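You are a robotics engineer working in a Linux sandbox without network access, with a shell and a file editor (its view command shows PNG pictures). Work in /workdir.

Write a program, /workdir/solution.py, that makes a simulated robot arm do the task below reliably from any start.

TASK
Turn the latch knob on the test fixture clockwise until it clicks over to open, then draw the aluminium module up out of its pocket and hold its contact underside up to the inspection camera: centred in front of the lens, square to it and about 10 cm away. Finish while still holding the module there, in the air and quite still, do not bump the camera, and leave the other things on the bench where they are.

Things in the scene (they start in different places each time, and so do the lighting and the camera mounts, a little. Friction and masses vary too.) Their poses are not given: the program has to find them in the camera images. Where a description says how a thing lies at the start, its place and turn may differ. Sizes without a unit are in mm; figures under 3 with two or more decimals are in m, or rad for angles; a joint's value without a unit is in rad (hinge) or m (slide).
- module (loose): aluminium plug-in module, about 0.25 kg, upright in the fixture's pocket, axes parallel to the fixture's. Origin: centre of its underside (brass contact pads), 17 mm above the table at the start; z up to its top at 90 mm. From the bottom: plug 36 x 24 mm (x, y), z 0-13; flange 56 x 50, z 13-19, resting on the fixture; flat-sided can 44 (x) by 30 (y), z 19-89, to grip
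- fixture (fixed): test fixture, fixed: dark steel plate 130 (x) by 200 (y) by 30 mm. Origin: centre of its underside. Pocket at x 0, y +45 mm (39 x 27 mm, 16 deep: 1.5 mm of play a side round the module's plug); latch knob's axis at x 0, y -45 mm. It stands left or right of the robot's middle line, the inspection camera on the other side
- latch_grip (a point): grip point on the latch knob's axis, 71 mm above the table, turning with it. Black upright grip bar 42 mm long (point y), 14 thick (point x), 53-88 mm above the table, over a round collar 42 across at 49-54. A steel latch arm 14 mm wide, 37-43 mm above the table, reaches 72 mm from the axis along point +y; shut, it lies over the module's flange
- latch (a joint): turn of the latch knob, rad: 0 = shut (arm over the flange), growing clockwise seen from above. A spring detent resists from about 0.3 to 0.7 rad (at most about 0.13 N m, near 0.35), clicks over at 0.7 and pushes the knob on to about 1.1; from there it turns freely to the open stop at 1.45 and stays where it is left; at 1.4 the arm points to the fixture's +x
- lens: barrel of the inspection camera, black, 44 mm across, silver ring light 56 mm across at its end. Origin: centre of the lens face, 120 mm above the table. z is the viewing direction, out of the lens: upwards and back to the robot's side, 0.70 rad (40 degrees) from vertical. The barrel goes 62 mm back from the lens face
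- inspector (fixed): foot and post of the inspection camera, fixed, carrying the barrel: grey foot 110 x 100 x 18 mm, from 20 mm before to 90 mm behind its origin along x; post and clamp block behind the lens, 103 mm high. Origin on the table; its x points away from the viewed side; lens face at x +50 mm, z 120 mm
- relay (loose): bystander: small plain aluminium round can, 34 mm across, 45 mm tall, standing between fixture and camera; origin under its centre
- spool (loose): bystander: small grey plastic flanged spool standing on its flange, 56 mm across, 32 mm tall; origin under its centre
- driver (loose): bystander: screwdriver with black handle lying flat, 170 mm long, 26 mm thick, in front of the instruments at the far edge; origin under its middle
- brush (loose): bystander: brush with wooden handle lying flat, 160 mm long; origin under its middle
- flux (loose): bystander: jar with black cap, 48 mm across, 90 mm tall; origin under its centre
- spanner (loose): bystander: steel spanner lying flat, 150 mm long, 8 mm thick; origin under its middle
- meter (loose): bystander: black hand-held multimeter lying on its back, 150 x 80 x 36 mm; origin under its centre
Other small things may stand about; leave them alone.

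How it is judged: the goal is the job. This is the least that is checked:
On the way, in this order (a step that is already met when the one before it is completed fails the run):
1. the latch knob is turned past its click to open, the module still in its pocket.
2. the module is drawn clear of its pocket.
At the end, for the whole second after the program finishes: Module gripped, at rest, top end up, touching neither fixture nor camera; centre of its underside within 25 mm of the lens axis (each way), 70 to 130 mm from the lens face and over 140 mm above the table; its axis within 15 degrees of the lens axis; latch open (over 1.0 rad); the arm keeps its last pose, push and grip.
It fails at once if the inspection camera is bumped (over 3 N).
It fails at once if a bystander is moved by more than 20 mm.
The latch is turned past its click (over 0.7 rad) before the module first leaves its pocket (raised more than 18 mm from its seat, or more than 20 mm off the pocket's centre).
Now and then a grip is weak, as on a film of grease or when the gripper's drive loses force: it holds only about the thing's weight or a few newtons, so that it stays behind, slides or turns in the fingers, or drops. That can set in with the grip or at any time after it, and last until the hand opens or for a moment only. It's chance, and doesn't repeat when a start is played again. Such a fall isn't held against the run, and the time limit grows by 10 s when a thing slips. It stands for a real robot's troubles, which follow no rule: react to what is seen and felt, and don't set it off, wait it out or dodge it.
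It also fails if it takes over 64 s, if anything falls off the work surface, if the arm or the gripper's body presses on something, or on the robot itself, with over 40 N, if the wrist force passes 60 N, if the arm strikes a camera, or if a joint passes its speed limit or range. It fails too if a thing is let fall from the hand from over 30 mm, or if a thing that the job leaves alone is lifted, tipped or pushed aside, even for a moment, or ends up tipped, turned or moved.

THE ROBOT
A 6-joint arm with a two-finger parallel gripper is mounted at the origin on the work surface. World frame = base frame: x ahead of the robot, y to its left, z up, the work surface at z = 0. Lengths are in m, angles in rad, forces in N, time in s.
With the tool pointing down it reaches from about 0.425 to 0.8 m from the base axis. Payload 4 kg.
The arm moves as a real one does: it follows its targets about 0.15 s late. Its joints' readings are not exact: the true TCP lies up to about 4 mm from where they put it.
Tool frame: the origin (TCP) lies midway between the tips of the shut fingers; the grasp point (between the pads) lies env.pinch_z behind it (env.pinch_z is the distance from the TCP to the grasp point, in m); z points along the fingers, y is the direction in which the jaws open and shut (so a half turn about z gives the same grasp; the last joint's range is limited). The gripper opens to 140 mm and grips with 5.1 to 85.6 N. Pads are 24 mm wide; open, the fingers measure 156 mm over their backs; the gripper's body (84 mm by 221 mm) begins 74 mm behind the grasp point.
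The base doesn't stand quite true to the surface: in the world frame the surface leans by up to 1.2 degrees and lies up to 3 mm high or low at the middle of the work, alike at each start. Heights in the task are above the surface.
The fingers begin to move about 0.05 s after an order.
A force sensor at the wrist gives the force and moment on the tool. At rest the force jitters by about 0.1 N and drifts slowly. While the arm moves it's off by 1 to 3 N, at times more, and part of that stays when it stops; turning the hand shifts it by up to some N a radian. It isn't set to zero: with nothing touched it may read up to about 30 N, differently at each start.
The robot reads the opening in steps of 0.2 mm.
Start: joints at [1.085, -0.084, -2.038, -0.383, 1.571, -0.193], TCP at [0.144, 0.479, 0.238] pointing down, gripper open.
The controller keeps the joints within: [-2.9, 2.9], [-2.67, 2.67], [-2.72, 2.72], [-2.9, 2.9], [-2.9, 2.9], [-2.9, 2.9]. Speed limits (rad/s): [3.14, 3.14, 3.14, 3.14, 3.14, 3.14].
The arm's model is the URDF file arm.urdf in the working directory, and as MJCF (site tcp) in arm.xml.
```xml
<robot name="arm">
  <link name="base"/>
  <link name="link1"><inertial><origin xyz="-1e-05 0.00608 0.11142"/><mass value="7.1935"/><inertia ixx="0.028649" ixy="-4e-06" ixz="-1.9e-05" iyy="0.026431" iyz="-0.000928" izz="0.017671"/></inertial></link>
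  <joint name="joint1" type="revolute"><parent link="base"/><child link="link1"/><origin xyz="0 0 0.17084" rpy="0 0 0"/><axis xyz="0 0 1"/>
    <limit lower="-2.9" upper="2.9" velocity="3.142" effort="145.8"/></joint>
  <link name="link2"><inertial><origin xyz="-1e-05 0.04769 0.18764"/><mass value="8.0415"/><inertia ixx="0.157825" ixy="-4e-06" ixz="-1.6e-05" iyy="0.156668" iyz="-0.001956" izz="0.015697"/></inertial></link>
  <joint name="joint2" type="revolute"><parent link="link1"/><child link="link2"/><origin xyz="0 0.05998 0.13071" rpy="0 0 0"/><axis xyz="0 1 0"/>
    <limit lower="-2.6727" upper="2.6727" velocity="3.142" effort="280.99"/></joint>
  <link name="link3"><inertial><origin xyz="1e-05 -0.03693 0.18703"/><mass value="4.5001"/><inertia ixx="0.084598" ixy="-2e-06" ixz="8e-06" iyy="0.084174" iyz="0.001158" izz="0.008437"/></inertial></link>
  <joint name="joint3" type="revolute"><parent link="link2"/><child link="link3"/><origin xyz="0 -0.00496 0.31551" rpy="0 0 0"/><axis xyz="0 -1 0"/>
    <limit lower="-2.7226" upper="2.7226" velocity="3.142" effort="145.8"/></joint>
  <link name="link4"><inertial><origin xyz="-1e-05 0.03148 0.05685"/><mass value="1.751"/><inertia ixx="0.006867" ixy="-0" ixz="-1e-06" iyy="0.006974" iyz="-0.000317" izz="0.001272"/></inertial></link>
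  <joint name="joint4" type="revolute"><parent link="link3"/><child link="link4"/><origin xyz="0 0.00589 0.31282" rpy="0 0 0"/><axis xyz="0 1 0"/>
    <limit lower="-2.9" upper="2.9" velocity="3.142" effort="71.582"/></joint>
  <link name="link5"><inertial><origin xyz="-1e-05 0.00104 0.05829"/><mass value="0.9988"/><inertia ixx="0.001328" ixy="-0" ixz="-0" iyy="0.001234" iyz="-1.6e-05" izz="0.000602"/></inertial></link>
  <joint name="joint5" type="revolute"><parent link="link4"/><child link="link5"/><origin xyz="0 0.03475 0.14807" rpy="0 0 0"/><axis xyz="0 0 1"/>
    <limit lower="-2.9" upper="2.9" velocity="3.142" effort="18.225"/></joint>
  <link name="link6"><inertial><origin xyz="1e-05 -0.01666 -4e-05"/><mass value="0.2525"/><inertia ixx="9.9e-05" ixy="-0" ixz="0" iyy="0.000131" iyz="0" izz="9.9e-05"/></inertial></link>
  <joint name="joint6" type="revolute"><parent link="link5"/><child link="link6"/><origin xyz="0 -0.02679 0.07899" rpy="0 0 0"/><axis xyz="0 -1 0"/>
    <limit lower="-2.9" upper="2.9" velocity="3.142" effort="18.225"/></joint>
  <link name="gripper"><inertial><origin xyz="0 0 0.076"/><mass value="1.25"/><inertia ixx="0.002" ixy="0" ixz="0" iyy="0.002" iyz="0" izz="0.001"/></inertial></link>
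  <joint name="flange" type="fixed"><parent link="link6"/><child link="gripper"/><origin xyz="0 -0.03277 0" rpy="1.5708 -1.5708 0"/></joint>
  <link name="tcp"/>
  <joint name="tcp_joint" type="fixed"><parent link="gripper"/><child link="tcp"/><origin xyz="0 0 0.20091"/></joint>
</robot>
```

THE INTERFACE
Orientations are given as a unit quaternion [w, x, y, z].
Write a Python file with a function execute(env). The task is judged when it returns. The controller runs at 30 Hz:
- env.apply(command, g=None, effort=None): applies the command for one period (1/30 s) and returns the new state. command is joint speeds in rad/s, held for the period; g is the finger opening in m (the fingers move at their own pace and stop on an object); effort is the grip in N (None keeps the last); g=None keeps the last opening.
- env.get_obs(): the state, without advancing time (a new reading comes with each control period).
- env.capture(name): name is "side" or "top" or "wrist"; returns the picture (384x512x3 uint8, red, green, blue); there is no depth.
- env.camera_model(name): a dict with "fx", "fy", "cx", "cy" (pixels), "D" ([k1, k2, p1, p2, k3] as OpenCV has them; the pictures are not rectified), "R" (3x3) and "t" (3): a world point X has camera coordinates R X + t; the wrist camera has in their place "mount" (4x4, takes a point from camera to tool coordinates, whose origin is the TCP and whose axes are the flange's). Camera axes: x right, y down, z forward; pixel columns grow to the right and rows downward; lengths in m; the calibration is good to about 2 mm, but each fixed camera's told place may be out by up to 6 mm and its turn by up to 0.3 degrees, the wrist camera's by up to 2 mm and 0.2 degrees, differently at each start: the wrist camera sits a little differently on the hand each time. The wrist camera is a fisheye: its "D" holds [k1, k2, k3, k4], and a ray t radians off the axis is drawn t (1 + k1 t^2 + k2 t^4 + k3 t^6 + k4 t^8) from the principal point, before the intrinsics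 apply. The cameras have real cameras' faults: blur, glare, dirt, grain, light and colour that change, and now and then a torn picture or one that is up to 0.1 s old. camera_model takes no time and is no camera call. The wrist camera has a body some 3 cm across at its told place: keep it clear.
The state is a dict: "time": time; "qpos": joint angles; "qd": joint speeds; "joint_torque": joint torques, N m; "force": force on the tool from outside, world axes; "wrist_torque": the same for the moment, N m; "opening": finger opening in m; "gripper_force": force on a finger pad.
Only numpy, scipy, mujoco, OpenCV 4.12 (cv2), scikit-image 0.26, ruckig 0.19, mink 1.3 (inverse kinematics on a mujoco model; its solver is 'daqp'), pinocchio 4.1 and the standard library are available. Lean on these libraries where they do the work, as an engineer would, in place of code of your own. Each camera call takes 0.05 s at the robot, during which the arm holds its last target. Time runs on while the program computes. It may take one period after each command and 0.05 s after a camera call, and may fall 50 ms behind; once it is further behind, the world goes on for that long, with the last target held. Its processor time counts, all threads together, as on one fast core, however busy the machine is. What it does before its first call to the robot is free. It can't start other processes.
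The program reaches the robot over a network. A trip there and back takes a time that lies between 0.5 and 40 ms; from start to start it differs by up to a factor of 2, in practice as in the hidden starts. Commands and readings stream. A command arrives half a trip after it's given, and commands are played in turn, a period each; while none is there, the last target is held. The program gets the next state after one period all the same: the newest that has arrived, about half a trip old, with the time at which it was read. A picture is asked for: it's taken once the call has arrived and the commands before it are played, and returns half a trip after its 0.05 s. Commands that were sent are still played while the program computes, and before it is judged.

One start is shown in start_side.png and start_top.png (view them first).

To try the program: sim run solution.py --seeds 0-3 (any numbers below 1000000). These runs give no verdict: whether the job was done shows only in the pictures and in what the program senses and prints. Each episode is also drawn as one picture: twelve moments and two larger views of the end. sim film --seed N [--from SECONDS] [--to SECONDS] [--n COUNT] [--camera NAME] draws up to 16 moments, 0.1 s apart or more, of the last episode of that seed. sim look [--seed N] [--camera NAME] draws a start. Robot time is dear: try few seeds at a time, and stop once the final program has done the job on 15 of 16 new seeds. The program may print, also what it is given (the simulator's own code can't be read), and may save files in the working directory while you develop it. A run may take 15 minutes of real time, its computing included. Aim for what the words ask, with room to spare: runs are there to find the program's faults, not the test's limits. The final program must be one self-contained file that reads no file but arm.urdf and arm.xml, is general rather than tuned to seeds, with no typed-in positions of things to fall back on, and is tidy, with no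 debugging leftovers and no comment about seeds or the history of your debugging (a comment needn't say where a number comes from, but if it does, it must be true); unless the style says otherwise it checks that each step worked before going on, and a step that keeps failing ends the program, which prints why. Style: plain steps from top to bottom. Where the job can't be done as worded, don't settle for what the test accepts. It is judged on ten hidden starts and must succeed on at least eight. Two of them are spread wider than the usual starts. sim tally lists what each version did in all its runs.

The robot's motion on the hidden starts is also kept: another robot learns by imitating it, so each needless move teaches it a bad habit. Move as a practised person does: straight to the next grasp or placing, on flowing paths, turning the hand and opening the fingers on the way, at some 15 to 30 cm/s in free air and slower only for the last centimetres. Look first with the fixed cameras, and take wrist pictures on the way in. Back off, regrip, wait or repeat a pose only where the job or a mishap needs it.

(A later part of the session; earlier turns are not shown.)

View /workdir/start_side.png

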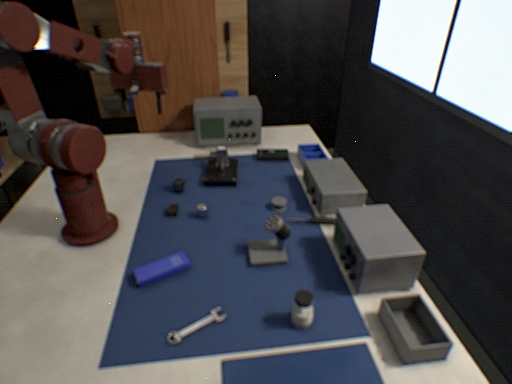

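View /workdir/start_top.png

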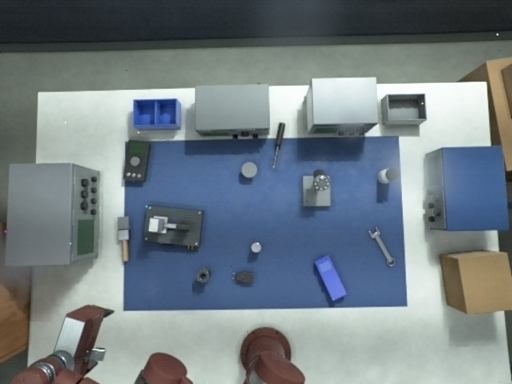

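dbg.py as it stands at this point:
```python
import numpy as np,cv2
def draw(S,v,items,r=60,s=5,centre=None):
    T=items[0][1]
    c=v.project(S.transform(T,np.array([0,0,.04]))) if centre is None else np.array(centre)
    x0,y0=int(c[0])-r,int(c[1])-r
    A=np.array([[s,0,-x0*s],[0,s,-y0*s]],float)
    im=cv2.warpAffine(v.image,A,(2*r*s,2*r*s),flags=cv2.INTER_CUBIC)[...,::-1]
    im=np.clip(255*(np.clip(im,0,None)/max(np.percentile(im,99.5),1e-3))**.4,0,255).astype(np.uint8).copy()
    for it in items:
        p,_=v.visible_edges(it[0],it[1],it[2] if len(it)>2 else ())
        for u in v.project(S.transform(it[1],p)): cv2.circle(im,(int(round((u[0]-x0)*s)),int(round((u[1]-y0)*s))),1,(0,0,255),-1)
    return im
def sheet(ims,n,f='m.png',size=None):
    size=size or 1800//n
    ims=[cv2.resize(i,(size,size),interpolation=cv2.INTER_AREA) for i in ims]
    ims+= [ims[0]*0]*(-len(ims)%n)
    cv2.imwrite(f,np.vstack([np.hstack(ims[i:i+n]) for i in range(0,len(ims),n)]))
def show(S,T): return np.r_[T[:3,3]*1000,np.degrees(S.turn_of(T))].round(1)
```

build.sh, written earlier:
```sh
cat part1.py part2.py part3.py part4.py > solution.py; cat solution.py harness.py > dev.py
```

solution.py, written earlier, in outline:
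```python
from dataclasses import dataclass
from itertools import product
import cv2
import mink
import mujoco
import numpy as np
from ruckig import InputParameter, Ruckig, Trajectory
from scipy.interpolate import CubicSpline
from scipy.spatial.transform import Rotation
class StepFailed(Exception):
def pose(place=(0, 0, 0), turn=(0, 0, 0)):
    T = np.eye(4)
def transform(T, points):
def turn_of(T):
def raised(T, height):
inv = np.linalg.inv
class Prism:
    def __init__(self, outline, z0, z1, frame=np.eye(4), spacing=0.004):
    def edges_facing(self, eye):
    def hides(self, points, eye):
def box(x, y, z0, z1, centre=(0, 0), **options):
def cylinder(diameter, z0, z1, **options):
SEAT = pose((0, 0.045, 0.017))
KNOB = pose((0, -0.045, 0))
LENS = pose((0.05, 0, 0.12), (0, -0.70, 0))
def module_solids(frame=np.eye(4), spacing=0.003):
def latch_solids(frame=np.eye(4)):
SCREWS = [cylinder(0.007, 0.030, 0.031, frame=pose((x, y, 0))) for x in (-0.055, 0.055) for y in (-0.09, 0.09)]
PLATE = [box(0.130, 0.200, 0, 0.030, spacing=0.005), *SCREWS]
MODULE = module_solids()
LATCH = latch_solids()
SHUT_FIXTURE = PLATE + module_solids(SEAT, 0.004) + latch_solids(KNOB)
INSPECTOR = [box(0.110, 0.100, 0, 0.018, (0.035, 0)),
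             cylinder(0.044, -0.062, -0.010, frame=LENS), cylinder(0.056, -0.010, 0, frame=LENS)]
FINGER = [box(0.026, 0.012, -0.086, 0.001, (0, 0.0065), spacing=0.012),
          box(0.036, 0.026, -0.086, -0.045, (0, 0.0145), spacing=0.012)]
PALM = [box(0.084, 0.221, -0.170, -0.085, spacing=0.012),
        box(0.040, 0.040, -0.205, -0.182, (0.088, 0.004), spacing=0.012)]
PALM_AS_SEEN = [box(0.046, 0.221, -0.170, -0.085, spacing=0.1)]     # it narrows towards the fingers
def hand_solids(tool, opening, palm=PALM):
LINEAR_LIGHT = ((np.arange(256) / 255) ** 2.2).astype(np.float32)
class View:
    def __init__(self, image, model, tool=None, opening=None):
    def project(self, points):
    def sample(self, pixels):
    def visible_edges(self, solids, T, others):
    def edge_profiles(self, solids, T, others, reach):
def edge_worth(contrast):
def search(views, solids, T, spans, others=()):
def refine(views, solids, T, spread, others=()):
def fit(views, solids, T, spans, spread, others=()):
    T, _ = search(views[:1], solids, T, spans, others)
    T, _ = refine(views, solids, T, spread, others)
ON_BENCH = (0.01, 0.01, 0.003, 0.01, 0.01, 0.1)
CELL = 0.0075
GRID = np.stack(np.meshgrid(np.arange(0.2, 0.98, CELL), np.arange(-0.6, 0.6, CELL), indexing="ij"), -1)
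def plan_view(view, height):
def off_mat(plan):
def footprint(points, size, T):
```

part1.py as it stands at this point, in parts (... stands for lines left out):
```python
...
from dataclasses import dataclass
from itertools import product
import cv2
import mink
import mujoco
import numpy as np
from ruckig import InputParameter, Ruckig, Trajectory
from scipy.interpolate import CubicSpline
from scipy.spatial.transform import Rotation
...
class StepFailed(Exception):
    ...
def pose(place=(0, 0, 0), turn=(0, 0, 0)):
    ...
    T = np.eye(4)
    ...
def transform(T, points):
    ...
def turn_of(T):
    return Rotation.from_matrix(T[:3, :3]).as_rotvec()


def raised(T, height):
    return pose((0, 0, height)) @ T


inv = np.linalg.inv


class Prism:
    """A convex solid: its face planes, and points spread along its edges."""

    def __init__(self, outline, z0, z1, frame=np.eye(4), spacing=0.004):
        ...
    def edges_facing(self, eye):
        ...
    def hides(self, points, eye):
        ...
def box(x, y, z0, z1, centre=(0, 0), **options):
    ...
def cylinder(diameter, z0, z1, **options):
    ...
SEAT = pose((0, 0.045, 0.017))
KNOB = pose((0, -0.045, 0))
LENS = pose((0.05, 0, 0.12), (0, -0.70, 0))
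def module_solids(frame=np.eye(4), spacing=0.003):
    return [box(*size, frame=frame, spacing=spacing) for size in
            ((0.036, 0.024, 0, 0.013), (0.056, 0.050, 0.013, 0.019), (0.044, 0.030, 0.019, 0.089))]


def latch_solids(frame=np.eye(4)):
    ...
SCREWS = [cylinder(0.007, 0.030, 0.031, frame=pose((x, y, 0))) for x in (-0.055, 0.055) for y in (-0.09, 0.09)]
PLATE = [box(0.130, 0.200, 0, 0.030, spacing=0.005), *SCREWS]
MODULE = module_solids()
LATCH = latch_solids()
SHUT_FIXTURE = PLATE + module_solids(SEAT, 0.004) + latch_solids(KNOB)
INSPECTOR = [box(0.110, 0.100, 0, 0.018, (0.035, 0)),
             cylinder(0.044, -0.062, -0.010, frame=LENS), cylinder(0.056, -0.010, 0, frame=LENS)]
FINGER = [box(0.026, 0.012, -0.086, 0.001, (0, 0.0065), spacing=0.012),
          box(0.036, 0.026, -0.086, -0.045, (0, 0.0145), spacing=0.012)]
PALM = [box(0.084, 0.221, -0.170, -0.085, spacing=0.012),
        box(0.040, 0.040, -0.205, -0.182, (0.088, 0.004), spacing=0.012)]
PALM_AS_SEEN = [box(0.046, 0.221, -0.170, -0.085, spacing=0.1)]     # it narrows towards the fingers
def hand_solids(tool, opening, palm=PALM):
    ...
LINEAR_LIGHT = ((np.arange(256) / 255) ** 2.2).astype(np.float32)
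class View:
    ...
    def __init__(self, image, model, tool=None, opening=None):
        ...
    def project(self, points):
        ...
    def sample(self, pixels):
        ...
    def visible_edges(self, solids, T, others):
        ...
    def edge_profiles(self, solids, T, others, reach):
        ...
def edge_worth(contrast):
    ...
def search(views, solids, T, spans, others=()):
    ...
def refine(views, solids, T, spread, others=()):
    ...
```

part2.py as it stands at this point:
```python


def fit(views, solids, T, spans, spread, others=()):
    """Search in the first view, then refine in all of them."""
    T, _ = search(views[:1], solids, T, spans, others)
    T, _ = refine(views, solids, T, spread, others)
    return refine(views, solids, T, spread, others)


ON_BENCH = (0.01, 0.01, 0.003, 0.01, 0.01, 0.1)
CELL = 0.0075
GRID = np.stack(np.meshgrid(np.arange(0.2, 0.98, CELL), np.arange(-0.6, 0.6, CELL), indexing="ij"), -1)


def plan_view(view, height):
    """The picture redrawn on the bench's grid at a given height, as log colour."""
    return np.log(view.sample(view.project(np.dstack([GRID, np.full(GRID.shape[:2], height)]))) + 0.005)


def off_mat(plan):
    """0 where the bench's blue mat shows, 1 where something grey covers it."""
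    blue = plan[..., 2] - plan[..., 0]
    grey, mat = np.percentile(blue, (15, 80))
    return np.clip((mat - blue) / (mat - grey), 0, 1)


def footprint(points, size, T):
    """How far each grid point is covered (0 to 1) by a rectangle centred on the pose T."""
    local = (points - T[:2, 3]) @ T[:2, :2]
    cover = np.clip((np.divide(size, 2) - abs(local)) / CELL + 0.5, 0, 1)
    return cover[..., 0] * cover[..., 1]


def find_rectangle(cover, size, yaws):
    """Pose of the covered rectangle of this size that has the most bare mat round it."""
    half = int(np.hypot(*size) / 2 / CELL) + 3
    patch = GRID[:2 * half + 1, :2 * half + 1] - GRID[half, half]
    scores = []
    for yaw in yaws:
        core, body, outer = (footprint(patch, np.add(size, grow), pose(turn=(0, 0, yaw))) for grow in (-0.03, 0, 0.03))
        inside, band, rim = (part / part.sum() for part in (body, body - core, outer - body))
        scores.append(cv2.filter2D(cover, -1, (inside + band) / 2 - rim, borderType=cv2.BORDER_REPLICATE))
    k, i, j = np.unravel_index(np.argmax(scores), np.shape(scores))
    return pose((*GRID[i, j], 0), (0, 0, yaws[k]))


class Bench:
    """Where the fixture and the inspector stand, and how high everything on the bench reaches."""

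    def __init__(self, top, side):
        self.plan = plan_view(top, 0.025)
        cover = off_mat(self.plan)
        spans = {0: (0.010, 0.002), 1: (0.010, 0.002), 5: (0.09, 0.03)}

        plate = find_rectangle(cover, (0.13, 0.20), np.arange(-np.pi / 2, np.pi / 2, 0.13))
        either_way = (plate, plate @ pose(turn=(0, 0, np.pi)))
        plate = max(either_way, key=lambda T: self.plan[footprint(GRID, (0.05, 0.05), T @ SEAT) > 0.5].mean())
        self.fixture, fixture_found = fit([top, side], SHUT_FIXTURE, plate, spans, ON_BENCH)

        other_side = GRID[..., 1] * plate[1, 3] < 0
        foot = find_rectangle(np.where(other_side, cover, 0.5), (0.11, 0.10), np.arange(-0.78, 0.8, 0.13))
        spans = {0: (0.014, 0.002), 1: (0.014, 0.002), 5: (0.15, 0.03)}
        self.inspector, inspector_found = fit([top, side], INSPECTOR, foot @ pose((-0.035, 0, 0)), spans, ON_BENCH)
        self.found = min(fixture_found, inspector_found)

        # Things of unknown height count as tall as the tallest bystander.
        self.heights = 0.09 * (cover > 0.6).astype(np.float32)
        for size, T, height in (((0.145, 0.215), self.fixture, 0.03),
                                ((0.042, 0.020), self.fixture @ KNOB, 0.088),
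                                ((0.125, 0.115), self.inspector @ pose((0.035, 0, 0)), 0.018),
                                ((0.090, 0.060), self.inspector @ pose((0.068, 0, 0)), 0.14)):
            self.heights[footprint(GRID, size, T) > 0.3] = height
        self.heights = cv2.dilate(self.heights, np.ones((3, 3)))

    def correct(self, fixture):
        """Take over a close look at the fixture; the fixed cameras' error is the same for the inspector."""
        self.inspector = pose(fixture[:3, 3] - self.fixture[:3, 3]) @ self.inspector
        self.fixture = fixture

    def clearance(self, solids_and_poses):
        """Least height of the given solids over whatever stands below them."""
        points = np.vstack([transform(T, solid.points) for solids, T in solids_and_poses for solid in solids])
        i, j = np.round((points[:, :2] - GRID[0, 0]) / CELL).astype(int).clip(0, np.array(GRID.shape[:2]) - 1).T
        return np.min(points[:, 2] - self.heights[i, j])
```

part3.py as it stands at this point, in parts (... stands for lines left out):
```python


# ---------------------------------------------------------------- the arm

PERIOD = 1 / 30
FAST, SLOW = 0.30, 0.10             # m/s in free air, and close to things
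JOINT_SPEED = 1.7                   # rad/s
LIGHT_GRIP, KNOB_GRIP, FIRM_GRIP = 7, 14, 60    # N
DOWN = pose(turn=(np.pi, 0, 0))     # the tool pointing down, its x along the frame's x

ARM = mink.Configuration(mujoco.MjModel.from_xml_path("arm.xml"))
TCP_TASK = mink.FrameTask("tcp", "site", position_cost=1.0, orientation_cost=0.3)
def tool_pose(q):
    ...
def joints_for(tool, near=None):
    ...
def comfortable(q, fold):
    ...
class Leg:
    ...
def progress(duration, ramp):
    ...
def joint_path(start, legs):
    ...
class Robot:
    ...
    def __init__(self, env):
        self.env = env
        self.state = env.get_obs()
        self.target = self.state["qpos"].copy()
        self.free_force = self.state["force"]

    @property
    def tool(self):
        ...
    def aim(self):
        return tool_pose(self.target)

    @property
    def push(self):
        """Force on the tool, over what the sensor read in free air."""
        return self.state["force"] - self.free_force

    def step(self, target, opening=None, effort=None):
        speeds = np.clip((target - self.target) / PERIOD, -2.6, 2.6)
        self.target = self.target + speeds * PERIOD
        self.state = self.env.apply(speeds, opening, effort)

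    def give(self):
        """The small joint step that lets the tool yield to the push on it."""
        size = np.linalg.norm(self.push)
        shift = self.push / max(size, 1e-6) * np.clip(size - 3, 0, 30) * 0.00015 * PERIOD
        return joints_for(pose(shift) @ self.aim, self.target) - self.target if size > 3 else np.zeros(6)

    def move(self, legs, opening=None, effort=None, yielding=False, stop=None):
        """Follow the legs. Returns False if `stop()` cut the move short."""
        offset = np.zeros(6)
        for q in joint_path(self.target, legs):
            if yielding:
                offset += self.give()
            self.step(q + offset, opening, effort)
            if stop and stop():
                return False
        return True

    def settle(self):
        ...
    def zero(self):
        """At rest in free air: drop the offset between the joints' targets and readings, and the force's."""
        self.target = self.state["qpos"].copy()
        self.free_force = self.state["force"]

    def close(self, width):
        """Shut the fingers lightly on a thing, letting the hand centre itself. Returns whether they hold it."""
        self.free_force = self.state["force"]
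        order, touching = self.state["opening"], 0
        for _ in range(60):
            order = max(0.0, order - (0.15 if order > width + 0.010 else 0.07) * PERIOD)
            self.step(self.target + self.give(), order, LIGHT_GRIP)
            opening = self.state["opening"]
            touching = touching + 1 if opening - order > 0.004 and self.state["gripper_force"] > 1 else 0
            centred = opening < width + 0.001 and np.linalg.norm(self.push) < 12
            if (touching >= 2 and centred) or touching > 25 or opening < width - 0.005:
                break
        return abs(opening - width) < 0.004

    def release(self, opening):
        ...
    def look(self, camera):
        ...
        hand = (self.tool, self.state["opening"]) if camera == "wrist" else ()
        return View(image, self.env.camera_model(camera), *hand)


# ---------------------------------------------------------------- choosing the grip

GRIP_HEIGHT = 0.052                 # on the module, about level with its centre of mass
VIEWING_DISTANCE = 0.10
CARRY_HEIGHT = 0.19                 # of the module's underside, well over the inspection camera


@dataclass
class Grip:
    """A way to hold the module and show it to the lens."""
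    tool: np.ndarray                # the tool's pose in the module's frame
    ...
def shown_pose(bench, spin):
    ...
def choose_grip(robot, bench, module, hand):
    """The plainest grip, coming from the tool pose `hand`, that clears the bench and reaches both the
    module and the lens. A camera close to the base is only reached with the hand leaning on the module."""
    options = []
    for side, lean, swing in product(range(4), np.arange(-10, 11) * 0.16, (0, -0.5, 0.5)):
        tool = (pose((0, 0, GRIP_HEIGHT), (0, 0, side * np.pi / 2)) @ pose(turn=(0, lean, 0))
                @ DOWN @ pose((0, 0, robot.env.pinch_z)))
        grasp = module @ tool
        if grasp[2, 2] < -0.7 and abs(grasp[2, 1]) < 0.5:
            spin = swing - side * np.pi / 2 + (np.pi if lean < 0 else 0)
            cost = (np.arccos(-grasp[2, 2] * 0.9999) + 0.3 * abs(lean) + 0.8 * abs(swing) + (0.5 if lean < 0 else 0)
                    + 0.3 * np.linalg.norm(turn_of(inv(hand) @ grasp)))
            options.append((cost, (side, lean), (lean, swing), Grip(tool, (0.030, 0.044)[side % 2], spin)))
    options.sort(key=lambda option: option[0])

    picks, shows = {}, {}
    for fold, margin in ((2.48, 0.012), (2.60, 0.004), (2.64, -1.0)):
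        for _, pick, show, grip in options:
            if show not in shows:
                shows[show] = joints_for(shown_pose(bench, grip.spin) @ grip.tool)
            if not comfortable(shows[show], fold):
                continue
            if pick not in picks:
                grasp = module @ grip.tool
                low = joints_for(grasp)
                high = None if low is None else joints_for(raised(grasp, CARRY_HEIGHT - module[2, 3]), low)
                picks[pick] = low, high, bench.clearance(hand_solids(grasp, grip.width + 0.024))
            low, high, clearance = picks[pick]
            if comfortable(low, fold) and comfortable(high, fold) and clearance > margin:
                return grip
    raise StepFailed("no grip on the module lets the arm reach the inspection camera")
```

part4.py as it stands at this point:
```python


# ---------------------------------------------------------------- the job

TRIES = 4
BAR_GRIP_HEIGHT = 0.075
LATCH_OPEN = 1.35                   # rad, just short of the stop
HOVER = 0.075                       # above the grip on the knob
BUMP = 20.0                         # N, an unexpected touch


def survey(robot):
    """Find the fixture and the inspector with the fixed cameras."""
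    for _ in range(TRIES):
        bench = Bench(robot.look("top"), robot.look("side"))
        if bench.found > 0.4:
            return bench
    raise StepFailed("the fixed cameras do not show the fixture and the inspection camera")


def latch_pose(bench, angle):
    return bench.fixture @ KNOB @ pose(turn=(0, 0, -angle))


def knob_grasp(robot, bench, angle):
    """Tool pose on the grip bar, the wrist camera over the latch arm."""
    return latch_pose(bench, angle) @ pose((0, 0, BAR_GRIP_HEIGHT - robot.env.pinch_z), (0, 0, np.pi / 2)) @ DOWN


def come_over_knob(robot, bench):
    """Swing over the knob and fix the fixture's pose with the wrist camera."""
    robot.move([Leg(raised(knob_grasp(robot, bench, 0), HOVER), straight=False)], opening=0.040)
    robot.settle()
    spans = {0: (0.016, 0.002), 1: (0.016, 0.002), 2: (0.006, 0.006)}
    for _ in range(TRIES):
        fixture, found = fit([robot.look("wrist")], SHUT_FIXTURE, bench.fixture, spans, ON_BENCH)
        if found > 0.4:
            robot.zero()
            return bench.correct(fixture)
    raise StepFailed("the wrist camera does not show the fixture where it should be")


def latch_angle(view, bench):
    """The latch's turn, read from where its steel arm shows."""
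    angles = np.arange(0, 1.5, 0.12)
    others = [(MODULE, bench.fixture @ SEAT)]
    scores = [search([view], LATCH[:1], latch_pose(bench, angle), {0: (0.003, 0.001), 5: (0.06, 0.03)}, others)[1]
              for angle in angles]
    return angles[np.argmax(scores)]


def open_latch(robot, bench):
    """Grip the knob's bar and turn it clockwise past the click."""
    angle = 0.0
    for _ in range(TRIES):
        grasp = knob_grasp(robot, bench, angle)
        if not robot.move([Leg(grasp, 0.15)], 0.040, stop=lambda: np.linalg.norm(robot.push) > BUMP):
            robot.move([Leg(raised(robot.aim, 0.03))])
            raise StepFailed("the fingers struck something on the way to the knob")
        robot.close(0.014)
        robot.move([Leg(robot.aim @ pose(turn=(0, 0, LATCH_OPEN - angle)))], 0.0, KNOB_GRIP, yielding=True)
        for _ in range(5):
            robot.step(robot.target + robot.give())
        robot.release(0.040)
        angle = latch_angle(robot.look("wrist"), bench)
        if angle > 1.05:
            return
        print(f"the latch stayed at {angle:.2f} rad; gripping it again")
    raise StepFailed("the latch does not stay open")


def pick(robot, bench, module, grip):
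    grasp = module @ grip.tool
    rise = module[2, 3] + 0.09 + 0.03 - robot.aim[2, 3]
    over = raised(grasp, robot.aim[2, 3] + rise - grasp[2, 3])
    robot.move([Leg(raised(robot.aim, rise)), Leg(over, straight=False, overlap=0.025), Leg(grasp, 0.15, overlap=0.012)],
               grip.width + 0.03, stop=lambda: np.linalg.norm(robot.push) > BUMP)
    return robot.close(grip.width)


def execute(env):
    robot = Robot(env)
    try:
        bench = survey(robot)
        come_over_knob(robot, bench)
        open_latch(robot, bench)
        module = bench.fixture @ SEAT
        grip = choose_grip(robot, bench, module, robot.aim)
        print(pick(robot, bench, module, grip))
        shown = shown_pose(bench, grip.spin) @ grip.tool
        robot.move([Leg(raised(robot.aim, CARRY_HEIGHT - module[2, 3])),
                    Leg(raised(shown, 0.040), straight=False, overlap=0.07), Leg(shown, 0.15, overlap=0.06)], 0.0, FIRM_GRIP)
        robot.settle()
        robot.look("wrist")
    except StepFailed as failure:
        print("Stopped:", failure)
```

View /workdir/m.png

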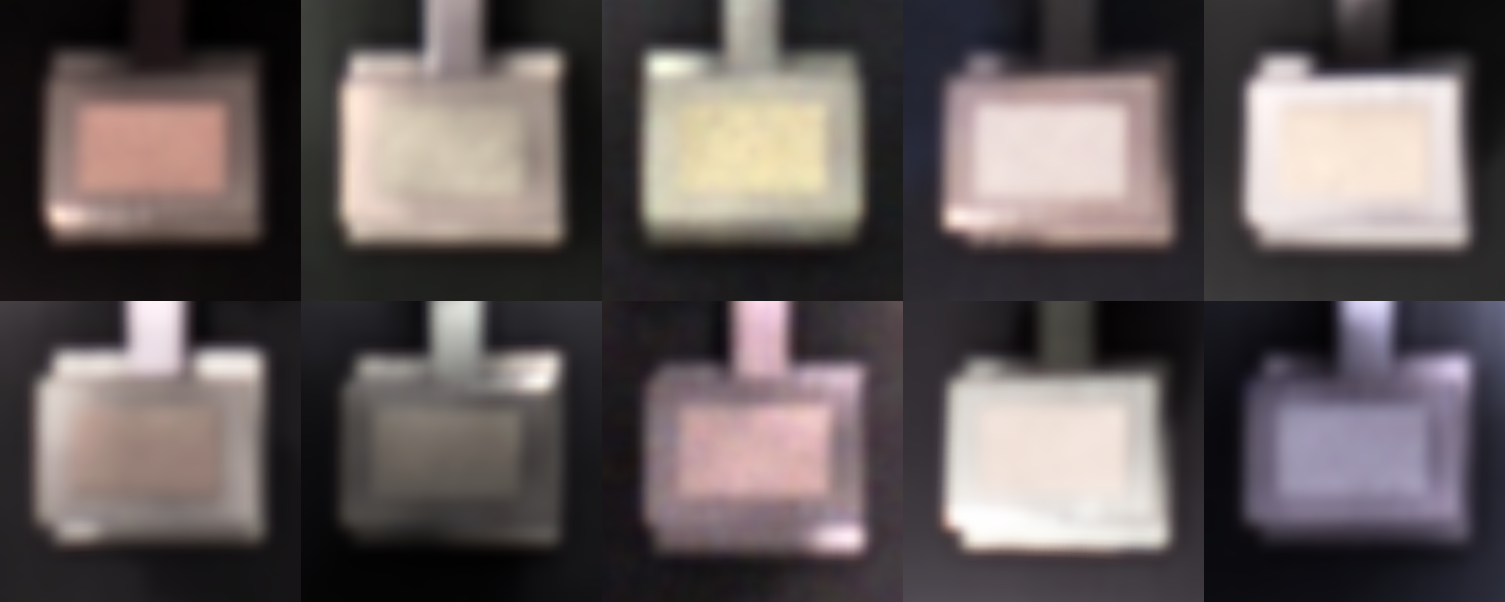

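```bash
cd /workdir; python - <<'E'
def sub(f,a,b):
    s=open(f).read(); assert a in s,a; open(f,'w').write(s.replace(a,b))
sub('part1.py','''    return [box(*size, frame=frame, spacing=spacing) for size in
            ((0.036, 0.024, 0, 0.013), (0.056, 0.050, 0.013, 0.019), (0.044, 0.030, 0.019, 0.089))]''','''    """Plug, flange, can and the label on top."""
    return [box(*size, frame=frame, spacing=spacing) for size in
            ((0.036, 0.024, 0, 0.013), (0.056, 0.050, 0.013, 0.019),
             (0.044, 0.030, 0.019, 0.089), (0.030, 0.018, 0.089, 0.090))]''')
s=open('part2.py').read()
s=s[:s.index("        # Things of unknown")]+'''        self.known_heights = np.zeros(cover.shape)
        for size, T, height in (((0.130, 0.200), self.fixture, 0.03),
                                ((0.042, 0.020), self.fixture @ KNOB, 0.088),
                                ((0.110, 0.100), self.inspector @ pose((0.035, 0, 0)), 0.018),
                                ((0.100, 0.070), self.inspector @ pose((0.068, 0, 0)), 0.14)):
            self.known_heights[footprint(GRID, size, T) > 0.3] = height
        # Bystanders are 46 mm tall at most, but for the jar: the wary map takes each to be the jar.
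        bystanders = (cover > 0.6) & (cv2.dilate(self.known_heights, np.ones((3, 3))) == 0)
        self.heights = np.maximum(self.known_heights, 0.046 * bystanders)
        self.wary_heights = cv2.dilate(np.maximum(self.known_heights, 0.09 * bystanders), np.ones((3, 3)))

    def correct(self, fixture):
        """Take over a close look at the fixture; the fixed cameras' error is the same for the inspector."""
        self.inspector = pose(fixture[:3, 3] - self.fixture[:3, 3]) @ self.inspector
        self.fixture = fixture

    def level(self, place):
        """Height of the bench's surface at a place, on the line from the fixture to the inspector."""
        a, b = self.fixture[:3, 3], self.inspector[:3, 3]
        return np.interp(place[1], *np.transpose(sorted([a[1:], b[1:]], key=tuple)))

    def clearance(self, solids_and_poses, heights):
        """Least height of the given solids over whatever stands below them."""
        points = np.vstack([transform(T, solid.points) for solids, T in solids_and_poses for solid in solids])
        return np.min(points[:, 2] - heights[cell_of(points)]) - self.level(points[0])

    def free_spot(self, near):
        """A place on bare mat, in easy reach and away from the lens, close to `near`."""
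        room = cv2.distanceTransform(np.uint8(self.wary_heights == 0), cv2.DIST_L2, 5) * CELL
        reach = np.linalg.norm(GRID, axis=-1)
        allowed = (reach > 0.45) & (reach < 0.66) & (np.linalg.norm(GRID - (self.inspector @ LENS)[:2, 3], axis=-1) > 0.17)
        merit = np.minimum(room, 0.08) - 0.1 * np.linalg.norm(GRID - near[:2], axis=-1)
        spot = GRID[allowed][merit[allowed].argmax()]
        return np.array([*spot, self.level(spot)])

    def changed_places(self, top):
        """Where the top picture differs most from the first one, leaving out the emptied pocket."""
        change = plan_view(top, 0.025) - self.plan
        change -= cv2.blur(change, (31, 31))
        size = np.minimum(np.linalg.norm(change, axis=-1), 2.0)
        size[(footprint(GRID, (0.09, 0.09), self.fixture @ SEAT) > 0) & (change.sum(-1) < 0)] = 0
        size = cv2.GaussianBlur(size, (0, 0), 2.2) * (np.linalg.norm(GRID, axis=-1) > 0.3)
        for _ in range(3):
            place = GRID[np.unravel_index(size.argmax(), size.shape)]
            size[np.linalg.norm(GRID - place, axis=-1) < 0.07] = 0
            yield place


# How a loose module can rest: upright, or on flange and top edge with either side up.
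# Each is the module's pose about its own middle, and the height of that middle over the support.
RESTS = [(pose(turn=(0, tilt, 0)) @ pose((0, 0, -0.045), (0, 0, side)), height) for tilt, side, height in
         ((0, 0, 0.045), (np.pi / 2 + 0.085, 0, 0.0257), (np.pi / 2 + 0.142, np.pi / 2, 0.0211))]
RESTING_SOLIDS = [module_solids(frame) for frame, _ in RESTS]


def seen_resting(view, bench, place):
    """Pose of a loose module within a few centimetres of a place, and how well it matches."""
    support = bench.known_heights[cell_of(place)]
    support = bench.level(place) + (support if support <= 0.03 else 0.018)
    others = [(LATCH, bench.fixture @ KNOB @ pose(turn=(0, 0, -LATCH_OPEN))), (INSPECTOR[1:], bench.inspector)]
    guesses = []
    for (frame, height), solids in zip(RESTS, RESTING_SOLIDS):
        for yaw in np.arange(0, 2 * np.pi, np.pi / 12):
            T, score = search([view], solids, pose((*place[:2], support + height), (0, 0, yaw)),
                              {0: (0.03, 0.003), 1: (0.03, 0.003), 5: (0.09, 0.09)}, others)
            guesses.append((score, T, frame, solids))
    results = []
    for _, T, frame, solids in sorted(guesses, key=lambda guess: -guess[0])[:8]:
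        # It may also lie with one end up on the fixture or on the inspector's foot.
        for rise, pitch, handicap in ((0, 0, 0), (0.010, 0.25, 0.05), (0.010, -0.25, 0.05)):
            fitted, found = fit([view], solids, T @ pose((0, 0, rise), (0, pitch, 0)),
                                {0: (0.008, 0.002), 1: (0.008, 0.002), 5: (0.12, 0.04)},
                                (0.01, 0.01, 0.003, 0.05, 0.05, 0.1), others)
            results.append((fitted @ frame, found - handicap))
    return max(results, key=lambda result: result[1])
'''
s=s.replace('''def plan_view(''','''def cell_of(points):
    return tuple(np.round((points[..., :2] - GRID[0, 0]) / CELL).astype(int).clip(0, np.array(GRID.shape[:2]) - 1).T)


def plan_view(''')
open('part2.py','w').write(s)

sub('part3.py','7, 14, 60','7, 12, 60')
sub('part3.py','''            self.step(self.target + self.give(), order, LIGHT_GRIP)
''','''            # With one finger on the thing, the other's gap is twice the hand's offset.
            gap = np.clip(self.state["opening"] - width, 0, 0.008) if touching else 0
            jaws = self.aim[:3, 1]
            centring = 0.12 * gap / 2 * np.clip(self.push @ jaws / LIGHT_GRIP, -1, 1) * jaws
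            self.step(self.target + self.give(centring), order, LIGHT_GRIP)
''')
sub('part3.py','''    def give(self):
        """The small joint step that lets the tool yield to the push on it."""''','''    def give(self, extra=0):
        """The small joint step that lets the tool yield to the push on it, plus an extra shift."""''')
sub('part3.py','pose(shift) @ self.aim','pose(shift + extra) @ self.aim')
sub('part3.py','CARRY_HEIGHT = 0.19                 # of the module\'s underside, well over the inspection camera','CARRY_HEIGHT = 0.23                 # of the tool, the module then well over the inspection camera')
sub('part3.py','''        tool = (pose((0, 0, GRIP_HEIGHT), (0, 0, side * np.pi / 2)) @ pose(turn=(0, lean, 0))
                @ DOWN @ pose((0, 0, robot.env.pinch_z)))
''','''        middle = pose((0, 0, GRIP_HEIGHT), (0, 0, side * np.pi / 2))
        off_bench = 0.007 * (module @ middle)[2, 0]         # a lying module is held a little above its axis
        tool = middle @ pose((off_bench, 0, 0), (0, lean, 0)) @ DOWN @ pose((0, 0, robot.env.pinch_z))
''')
sub('part3.py','for fold, margin in ((2.48, 0.012), (2.60, 0.004), (2.64, -1.0)):','''for fold, heights, margin in ((2.48, bench.wary_heights, 0.008), (2.60, bench.wary_heights, 0.004),
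                                  (2.64, bench.heights, 0.002)):''')
sub('part3.py','''            if pick not in picks:
                grasp = module @ grip.tool
''','''            grasp = module @ grip.tool
            if pick not in picks:
''')
sub('part3.py','''joints_for(raised(grasp, CARRY_HEIGHT - module[2, 3]), low)
                picks[pick] = low, high, bench.clearance(hand_solids(grasp, grip.width + 0.024))
            low, high, clearance = picks[pick]
            if comfortable(low, fold) and comfortable(high, fold) and clearance > margin:''','''joints_for(at_height(grasp, CARRY_HEIGHT), low)
                picks[pick] = low, high
            if (all(comfortable(q, fold) for q in picks[pick])
                    and bench.clearance(hand_solids(grasp, grip.width + SPARE_OPENING), heights) > margin):''')
sub('part3.py','VIEWING_DISTANCE =','SPARE_OPENING = 0.028\nVIEWING_DISTANCE =')
sub('part3.py','no grip on the module lets the arm reach the inspection camera','no grip on the module both clears the bench and reaches the inspection camera')
sub('part1.py','''inv = np.linalg.inv''','''def at_height(T, height):
    return raised(T, height - T[2, 3])


inv = np.linalg.inv''')
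sub('part3.py','''        self.free_force = self.state["force"]

    @property
    def tool''','''        self.home = self.aim
        self.free_force = self.state["force"]

    @property
    def tool''')

s=open('part4.py').read()
s=s[:s.index('def pick(')]+'''def pick(robot, module, grip):
    """Come down round the module and squeeze it. Returns whether the grip is sound."""
    grasp = module @ grip.tool
    over = at_height(grasp, max(grasp[2, 3] + 0.07, robot.aim[2, 3]))
    legs = [Leg(at_height(robot.aim, over[2, 3])), Leg(over, straight=False, overlap=0.025),
            Leg(grasp, NEAR, overlap=0.012)]
    if not robot.move(legs, grip.width + SPARE_OPENING, stop=robot.bumped) or not robot.close(grip.width):
        return False
    for _ in range(12):
        robot.step(robot.target + robot.give(), 0.0, FIRM_GRIP)
        if robot.state["gripper_force"] > 0.7 * FIRM_GRIP:
            return True
    return False


def holding(robot, grip):
    return robot.state["opening"] > grip.width - 0.005


def carry(robot, bench, grip):
    """Draw the module straight up and bring it to the lens. Stops early if the grip is lost or stays weak."""
    forces = []

    def failing():
        forces.append(robot.state["gripper_force"])
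        return not holding(robot, grip) or (len(forces) > 8 and max(forces[-8:]) < FIRM_GRIP / 4)

    shown = shown_pose(bench, grip.spin) @ grip.tool
    legs = [Leg(at_height(robot.aim, CARRY_HEIGHT)), Leg(raised(shown, 0.045), straight=False, overlap=0.07),
            Leg(shown, NEAR, overlap=0.06)]
    arrived = robot.move(legs, stop=failing)
    robot.settle()
    return arrived and not failing()


def seen_in_hand(robot, grip):
    """How the module has moved between the pads since it was gripped, in its own frame;
    None if it is not seen near where it was."""
    view = robot.look("wrist")
    pinch = grip.tool @ pose((0, 0, -robot.env.pinch_z))
    solids = module_solids(inv(pinch))
    expected = robot.tool @ inv(grip.tool) @ pinch
    results = []
    for slide, turn, handicap in ((0, 0, 0), (0.015, 0, 0.05), (0.03, 0, 0.05), (0.01, 0.3, 0.05), (0.01, -0.3, 0.05)):
        guess = expected @ inv(pinch) @ pose((0, 0, -slide)) @ pinch @ pose(turn=(0, turn, 0))
        fitted, found = fit([view], solids, guess, {0: (0.004, 0.001), 1: (0.002, 0.001), 2: (0.006, 0.003)},
                            (0.003, 0.002, 0.003, 0.003, 0.03, 0.003))
        results.append((found - handicap, fitted))
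    found, fitted = max(results, key=lambda result: result[0])
    return pinch @ inv(expected) @ fitted @ inv(pinch) if found > 0.35 else None


def sits_true(robot, grip):
    """Whether the module is still where it was gripped; a doubtful picture is taken again."""
    for _ in range(3):
        slip = seen_in_hand(robot, grip)
        if slip is not None and np.linalg.norm(slip[:3, 3]) < 0.012 and np.linalg.norm(turn_of(slip)) < 0.1:
            return holding(robot, grip)
    return False


def set_down(robot, bench, module, grip):
    """Lower a badly held module, to where it came from if the hand is still over that, else to bare mat.
    The last stretch is done with a light grip, so that it slides up in the fingers when it lands."""
    if np.linalg.norm((robot.aim - module @ grip.tool)[:2, 3]) > 0.01:
        spot = bench.free_spot(robot.aim[:3, 3])
        place = module.copy()
        place[:3, 3] = spot + [0, 0, 0 if module[2, 2] > 0.9 else 0.028]
        module = place
    grasp = module @ grip.tool
    legs = [Leg(at_height(grasp, max(CARRY_HEIGHT - 0.02, grasp[2, 3] + 0.055)), straight=False),
            Leg(raised(grasp, 0.055), overlap=0.02)]
    if np.linalg.norm((robot.aim - grasp)[:2, 3]) < 0.01:
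        legs = legs[1:] if robot.aim[2, 3] > grasp[2, 3] + 0.055 else []
    if robot.move(legs, stop=lambda: not holding(robot, grip)):
        robot.move([Leg(grasp, SLOW)], 0.0, LIGHT_GRIP, yielding=True, stop=robot.bumped)
        robot.settle()
    return transform(robot.aim @ inv(grip.tool), np.array([0, 0, 0.045]))


def look_down_at(robot, place):
    """Wrist picture from above a place."""
    reach, bearing = np.clip(np.linalg.norm(place[:2]) - 0.04, 0.43, 0.72), np.arctan2(place[1], place[0])
    over = pose(turn=(0, 0, bearing)) @ pose((reach, 0, LOOK_HEIGHT)) @ DOWN
    robot.move([Leg(at_height(robot.aim, max(LOOK_HEIGHT, robot.aim[2, 3]))), Leg(over, straight=False, overlap=0.02)], 0.12)
    robot.settle()
    view = robot.look("wrist")
    robot.zero()
    return view


def find_module(robot, bench, place):
    """Find the module after a mishap: first under the hand, then wherever the top camera shows a change."""
    def places():
        if place is not None:
            yield place
        robot.move([Leg(at_height(robot.aim, max(CARRY_HEIGHT, robot.aim[2, 3]))),
                    Leg(robot.home, straight=False, overlap=0.03)])
        robot.settle()
        yield from bench.changed_places(robot.look("top"))

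    seat = bench.fixture @ SEAT
    for candidate in places():
        view = look_down_at(robot, candidate)
        results = [seen_resting(view, bench, candidate)]
        if np.linalg.norm(candidate[:2] - seat[:2, 3]) < 0.04:
            fitted, found = fit([view], MODULE, seat, {0: (0.004, 0.001), 1: (0.004, 0.001)},
                                (0.003, 0.003, 0.002, 0.005, 0.005, 0.02), [(PLATE[:1], bench.fixture)])
            results.append((fitted, found + 0.05))
        module, found = max(results, key=lambda result: result[1])
        if found > 0.55:
            return module
    raise StepFailed("the module was lost and cannot be found")


def show_module(robot, bench):
    """Take the module to the lens; after a slip or a drop, find it and take it afresh."""
    module = bench.fixture @ SEAT
    for _ in range(TRIES):
        grip = choose_grip(robot, bench, module, robot.aim)
        place = transform(module, np.array([0, 0, 0.045]))
        if not pick(robot, module, grip):
            print("no sound grip on the module; taking it again")
        elif carry(robot, bench, grip) and sits_true(robot, grip):
            return
        elif holding(robot, grip):
            print("the module is slipping; setting it down to grip it again")
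            place = set_down(robot, bench, module, grip)
        else:
            print("the module has left the fingers; looking for it")
            if np.linalg.norm(robot.aim[:2, 3] - place[:2]) > 0.05:
                place = None
        robot.release(grip.width + SPARE_OPENING)
        module = find_module(robot, bench, place)
    raise StepFailed("the module cannot be held firmly")


def execute(env):
    robot = Robot(env)
    try:
        bench = survey(robot)
        come_over_knob(robot, bench)
        open_latch(robot, bench)
        show_module(robot, bench)
        print("Done: the latch is open and the module is held up to the lens.")
    except StepFailed as failure:
        print("Stopped:", failure)
'''
s=s.replace("BUMP = 20.0                         # N, an unexpected touch","LOOK_HEIGHT = 0.17                  # of the tool, when looking for a lost module")
s=s.replace("[Leg(grasp, 0.15)], 0.040, stop=lambda: np.linalg.norm(robot.push) > BUMP","[Leg(grasp, NEAR)], 0.040, stop=robot.bumped")
open('part4.py','w').write(s)
sub('part3.py','FAST, SLOW = 0.30, 0.10             # m/s in free air, and close to things','FAST, NEAR, SLOW = 0.30, 0.15, 0.06 # m/s: in free air, close to things, and when about to touch')
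sub('part3.py','''    def step(self''','''    def bumped(self):
        return np.linalg.norm(self.push) > 25

    def step(self''')
sub('part3.py','''            if stop and stop():
''','''            if stop and stop():
''')
E
sh build.sh; cat > t8.py <<'E'
import pickle,sys,glob,numpy as np,types,time
import solution as S
from solution import *
from dbg import *
np.set_printoptions(suppress=True,linewidth=190,precision=2)
of=S.fit
def ff(*a,**k):
    r=of(*a,**k); L.append(r[1]); return r
S.fit=ff
for f in sys.argv[1:]:
    r=pickle.load(open(f,'rb')); g=Grip(**[c[4] for c in r['calls'] if c[0]=='choose_grip'][-1])
    for n,im,m,o in (r['pics'][-4],r['pics'][-1]):
        T=tool_pose(o['qpos']); v=View(im,m,T,o['opening']); L=[]
        rob=types.SimpleNamespace(look=lambda n:v,tool=T,env=types.SimpleNamespace(pinch_z=.0115))
        t=time.process_time(); s=seen_in_hand(rob,g)
        print(f,None if s is None else show(S,s),np.array(L),round(time.process_time()-t,2))
E
python t8.py data/r_*
```

```text
data/r_004_6069.pkl [ 0.8 -1.6 -5.6  0.8  0.   0. ] [0.78 0.53 0.34 0.62 0.6 ] 0.05
data/r_004_6069.pkl [ 0.9 -1.5 -5.1  0.4  0.   0. ] [0.78 0.51 0.42 0.63 0.61] 0.05
data/r_005_6068.pkl [-4.  -0.6 -1.5  0.   0.7  0. ] [0.75 0.69 0.53 0.49 0.4 ] 0.05
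data/r_005_6068.pkl [-4.  -0.6 -1.6  0.   0.7  0. ] [0.77 0.72 0.54 0.49 0.41] 0.05
data/r_006_8169.pkl [-5.3 -1.3 -3.9  0.   0.3  0. ] [0.73 0.69 0.21 0.49 0.55] 0.05
data/r_006_8169.pkl [-5.3 -1.3 -3.8  0.   0.3  0. ] [0.73 0.74 0.2  0.45 0.58] 0.05
data/r_007_8170.pkl [ 1.3 -1.5 -5.1  0.  -0.2 -0. ] [0.67 0.57 0.23 0.6  0.62] 0.05
data/r_007_8170.pkl [ 0.8 -1.5 -5.2  0.   0.1 -0. ] [0.65 0.52 0.23 0.61 0.66] 0.05
data/r_008_8167.pkl [-0.9  0.9 -4.3  0.  -0.2  0. ] [0.84 0.85 0.61 0.54 0.6 ] 0.09
data/r_008_8167.pkl [-0.9  0.9 -4.3  0.  -0.3  0. ] [0.85 0.86 0.61 0.56 0.59] 0.08
data/r_009_8171.pkl [-2.7  0.  -2.  -0.   0.6 -0. ] [0.83 0.8  0.45 0.43 0.49] 0.07
data/r_009_8171.pkl [-2.8  0.1 -2.  -0.   0.7 -0. ] [0.83 0.81 0.45 0.44 0.48] 0.05
data/r_010_9685.pkl [-3.3 -0.5 -2.7  0.   1.1 -0. ] [0.89 0.7  0.32 0.66 0.77] 0.05
data/r_010_9685.pkl [-3.3 -0.5 -2.7  0.   1.1 -0. ] [0.88 0.65 0.31 0.68 0.76] 0.05
data/r_011_9940.pkl [-4.  -1.  -2.2  0.   0.5  0. ] [0.81 0.61 0.27 0.56 0.46] 0.05
data/r_011_9940.pkl [-4.1 -1.  -2.1 -0.   0.5  0. ] [0.81 0.64 0.29 0.5  0.44] 0.05
data/r_012_9907.pkl [-5.6 -1.6 -4.3 -0.   0.6 -0. ] [0.87 0.79 0.49 0.64 0.68] 0.05
data/r_012_9907.pkl [-5.7 -1.6 -4.5 -0.   0.5 -0. ] [0.86 0.79 0.49 0.64 0.69] 0.06
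data/r_013_10044.pkl [-0.8  1.2 -3.7  0.1  0.6  0. ] [0.82 0.83 0.44 0.38 0.39] 0.05
data/r_013_10044.pkl [-0.8  1.2 -3.6  0.1  0.7  0. ] [0.83 0.85 0.45 0.41 0.38] 0.07
```

```bash
cd /workdir; sed -i 's/np.linalg.norm(slip\[:3, 3\]) < 0.012/np.linalg.norm(slip[:3, 3]) < 0.013/' part4.py; sh build.sh
cat > fault.py <<'E'

_S = {'t0': None, 'done': False, 'n': 0}
def _fault(s, g, f):
    kind, at, dur = FAULT
    o = s.e.get_obs()
    if kind == 'knob':
        if f == KNOB_GRIP and g == 0.0 and not _S['done']: _S['t0'] = 1; return 0.046, f
        if _S['t0']: _S['done'] = True
        return g, f
    if _S['t0'] is None and f == FIRM_GRIP and o['gripper_force'] > 40: _S['t0'] = o['time']; _S['w'] = o['opening']
    if _S['t0'] is None or _S['done'] or o['time'] < _S['t0'] + at: return g, f
    _S['n'] += 1
    if kind == 'weak':
        if g > 0.03: _S['done'] = True; return g, f
        return g, 8.0
    if _S['n'] > dur or g > 0.03: _S['done'] = True; return g, f
    return _S['w'] + (0.001 if kind == 'slide' else 0.004), f
E
cat > frun.sh <<'E'
# kind at dur seed
f=dev_$1_$4.py; (cat dev.py; echo "FAULT=('$1',$2,$3)"; cat fault.py) > $f; echo "== $*"; sim run $f --seeds $4; rm $f
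E
sh frun.sh drop 0 16 16; sh frun.sh drop 1.6 8 17; sh frun.sh slide 1.0 2 18;  sh frun.sh weak 1.3 0 20; sh frun.sh knob 0 0 21
```

```text
== drop 0 16 16
seed 16: ran (18.68 s, 0.8 s of it while the program computed)
  peaks (forces smoothed over 0.04 s; joint_speed as a share of its limit): {'wrist_N': 15.95, 'joint_speed': 0.54}
  printed:
    the module is slipping; setting it down to grip it again
    Done: the latch is open and the module is held up to the lens.
    data/r_014_16187.pkl fit@0.2(0.73) fit@0.3(0.69) survey@0.3 fit@2.4(0.77) come_over_knob@2.4 latch_angle@5.5(1.32) open_latch@5.5 choose_grip@5.5 pick@7.6 carry@8.3 set_down@9.4 fit@11.7(0.75) fit@11.7(0.46) fit@11.7(0.36) fit@11.7(0.74) fit@11.7(0.36) fit@11.7(0.46) fit@11.7(0.46) fit@11.7(0.32) fit@11.7(0.27) fit@11.7(0.46) fit@11.7(0.27) fit@11.7(0.33) fit@11.7(0.44) fit@11.8(0.33) fit@11.8(0.37) fit@11.8(0.44) fit@11.8(0.37) fit@11.8(0.33) fit@11.8(0.38) fit@11.8(0.32) fit@11.8(0.23) fit@11.8(0.38) fit@11.8(0.23) fit@11.8(0.32) fit@11.8(0.74) find_module@11.8 choose_grip@11.9 pick@13.9 carry@17.2 fit@17.2(0.87) fit@17.2(0.85) fit@17.2(0.53) fit@17.2(0.47) fit@17.2(0.44) seen_in_hand@17.2
seed 16 drawn, picture: /workdir/pics/film_15_16.png
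1 run
== drop 1.6 8 17
seed 17: ran (19.71 s, 0.77 s of it while the program computed)
  peaks (forces smoothed over 0.04 s; joint_speed as a share of its limit): {'wrist_N': 19.47, 'joint_speed': 0.54}
  printed:
    the module has left the fingers; looking for it
    Stopped: no grip on the module both clears the bench and reaches the inspection camera
    data/r_015_17216.pkl fit@0.2(0.68) fit@0.3(0.75) survey@0.3 fit@3.0(0.74) come_over_knob@3.0 latch_angle@6.1(1.32) open_latch@6.1 choose_grip@6.1 pick@8.3 carry@10.5 fit@18.0(0.87) fit@18.0(0.67) fit@18.0(0.72) fit@18.0(0.87) fit@18.0(0.77) fit@18.0(0.72) fit@18.1(0.63) fit@18.1(0.49) fit@18.1(0.56) fit@18.1(0.68) fit@18.1(0.55) fit@18.1(0.49) fit@18.1(0.74) fit@18.1(0.54) fit@18.1(0.56) fit@18.1(0.34) fit@18.1(0.25) fit@18.1(0.26) fit@18.1(0.64) fit@18.1(0.50) fit@18.1(0.57) fit@18.1(0.42) fit@18.2(0.31) fit@18.2(0.45) find_module@18.2
seed 17 drawn, picture: /workdir/pics/film_16_17.png
1 run
== slide 1.0 2 18
seed 18: ran (22.42 s, 0.67 s of it while the program computed)
  peaks (forces smoothed over 0.04 s; joint_speed as a share of its limit): {'wrist_N': 23.48, 'joint_speed': 0.54}
  printed:
    the module is slipping; setting it down to grip it again
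    Done: the latch is open and the module is held up to the lens.
    data/r_016_18236.pkl fit@0.2(0.69) fit@0.2(0.65) survey@0.2 fit@2.9(0.65) come_over_knob@2.9 latch_angle@6.0(1.32) open_latch@6.0 choose_grip@6.0 pick@8.0 carry@11.1 fit@11.2(0.63) fit@11.2(0.72) fit@11.2(0.52) fit@11.2(0.38) fit@11.2(0.43) seen_in_hand@11.2 fit@11.3(0.63) fit@11.3(0.72) fit@11.3(0.54) fit@11.3(0.40) fit@11.3(0.43) seen_in_hand@11.3 fit@11.3(0.64) fit@11.3(0.73) fit@11.3(0.56) fit@11.3(0.39) fit@11.3(0.37) seen_in_hand@11.3 set_down@14.0 fit@16.4(0.79) fit@16.4(0.48) fit@16.4(0.47) fit@16.4(0.79) fit@16.4(0.47) fit@16.4(0.48) fit@16.5(0.78) fit@16.5(0.51) fit@16.5(0.46) fit@16.5(0.78) fit@16.5(0.46) fit@16.5(0.51) fit@16.5(0.53) fit@16.5(0.34) fit@16.5(0.26) fit@16.5(0.53) fit@16.5(0.26) fit@16.5(0.34) fit@16.5(0.37) fit@16.5(0.28) fit@16.5(0.36) fit@16.6(0.44) fit@16.6(0.33) fit@16.6(0.26) find_module@16.6 choose_grip@16.6 pick@18.7 carry@20.9 fit@21.0(0.84) fit@21.0(0.68) fit@21.0(0.29) fit@21.0(0.45) fit@21.0(0.52) seen_in_hand@21.0
seed 18 drawn, picture: /workdir/pics/film_17_18.png
1 run
== weak 1.3 0 20
seed 20: ran (21.07 s, 0.69 s of it while the program computed)
  peaks (forces smoothed over 0.04 s; joint_speed as a share of its limit): {'wrist_N': 19.36, 'joint_speed': 0.54}
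  printed:
    the module is slipping; setting it down to grip it again
    Done: the latch is open and the module is held up to the lens.
    data/r_017_19589.pkl fit@0.2(0.72) fit@0.2(0.77) survey@0.2 fit@2.8(0.77) come_over_knob@2.8 latch_angle@5.9(1.32) open_latch@5.9 choose_grip@5.9 pick@8.0 carry@10.0 set_down@12.6 fit@14.8(0.72) fit@14.8(0.39) fit@14.8(0.51) fit@14.8(0.72) fit@14.8(0.51) fit@14.8(0.39) fit@14.8(0.73) fit@14.8(0.44) fit@14.8(0.52) fit@14.8(0.73) fit@14.8(0.52) fit@14.8(0.45) fit@14.8(0.54) fit@14.8(0.36) fit@14.9(0.35) fit@14.9(0.54) fit@14.9(0.34) fit@14.9(0.36) fit@14.9(0.70) fit@14.9(0.54) fit@14.9(0.38) fit@14.9(0.70) fit@14.9(0.38) fit@14.9(0.54) find_module@14.9 choose_grip@14.9 pick@17.2 carry@19.5 fit@19.6(0.89) fit@19.6(0.63) fit@19.6(0.37) fit@19.6(0.46) fit@19.6(0.56) seen_in_hand@19.6
seed 20 drawn, picture: /workdir/pics/film_18_20.png
1 run
== knob 0 0 21
seed 21: ran (15.62 s, 0.28 s of it while the program computed)
  peaks (forces smoothed over 0.04 s; joint_speed as a share of its limit): {'wrist_N': 20.26, 'joint_speed': 0.54}
  printed:
    the latch stayed at 0.12 rad; gripping it again
    Done: the latch is open and the module is held up to the lens.
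    data/r_018_20723.pkl fit@0.2(0.68) fit@0.3(0.70) survey@0.3 fit@2.9(0.71) come_over_knob@2.9 latch_angle@5.8(0.12) latch_angle@9.1(1.32) open_latch@9.1 choose_grip@9.1 pick@11.2 carry@14.1 fit@14.2(0.80) fit@14.2(0.75) fit@14.2(0.48) fit@14.2(0.57) fit@14.2(0.57) seen_in_hand@14.2
seed 21 drawn, picture: /workdir/pics/film_19_21.png
1 run
```

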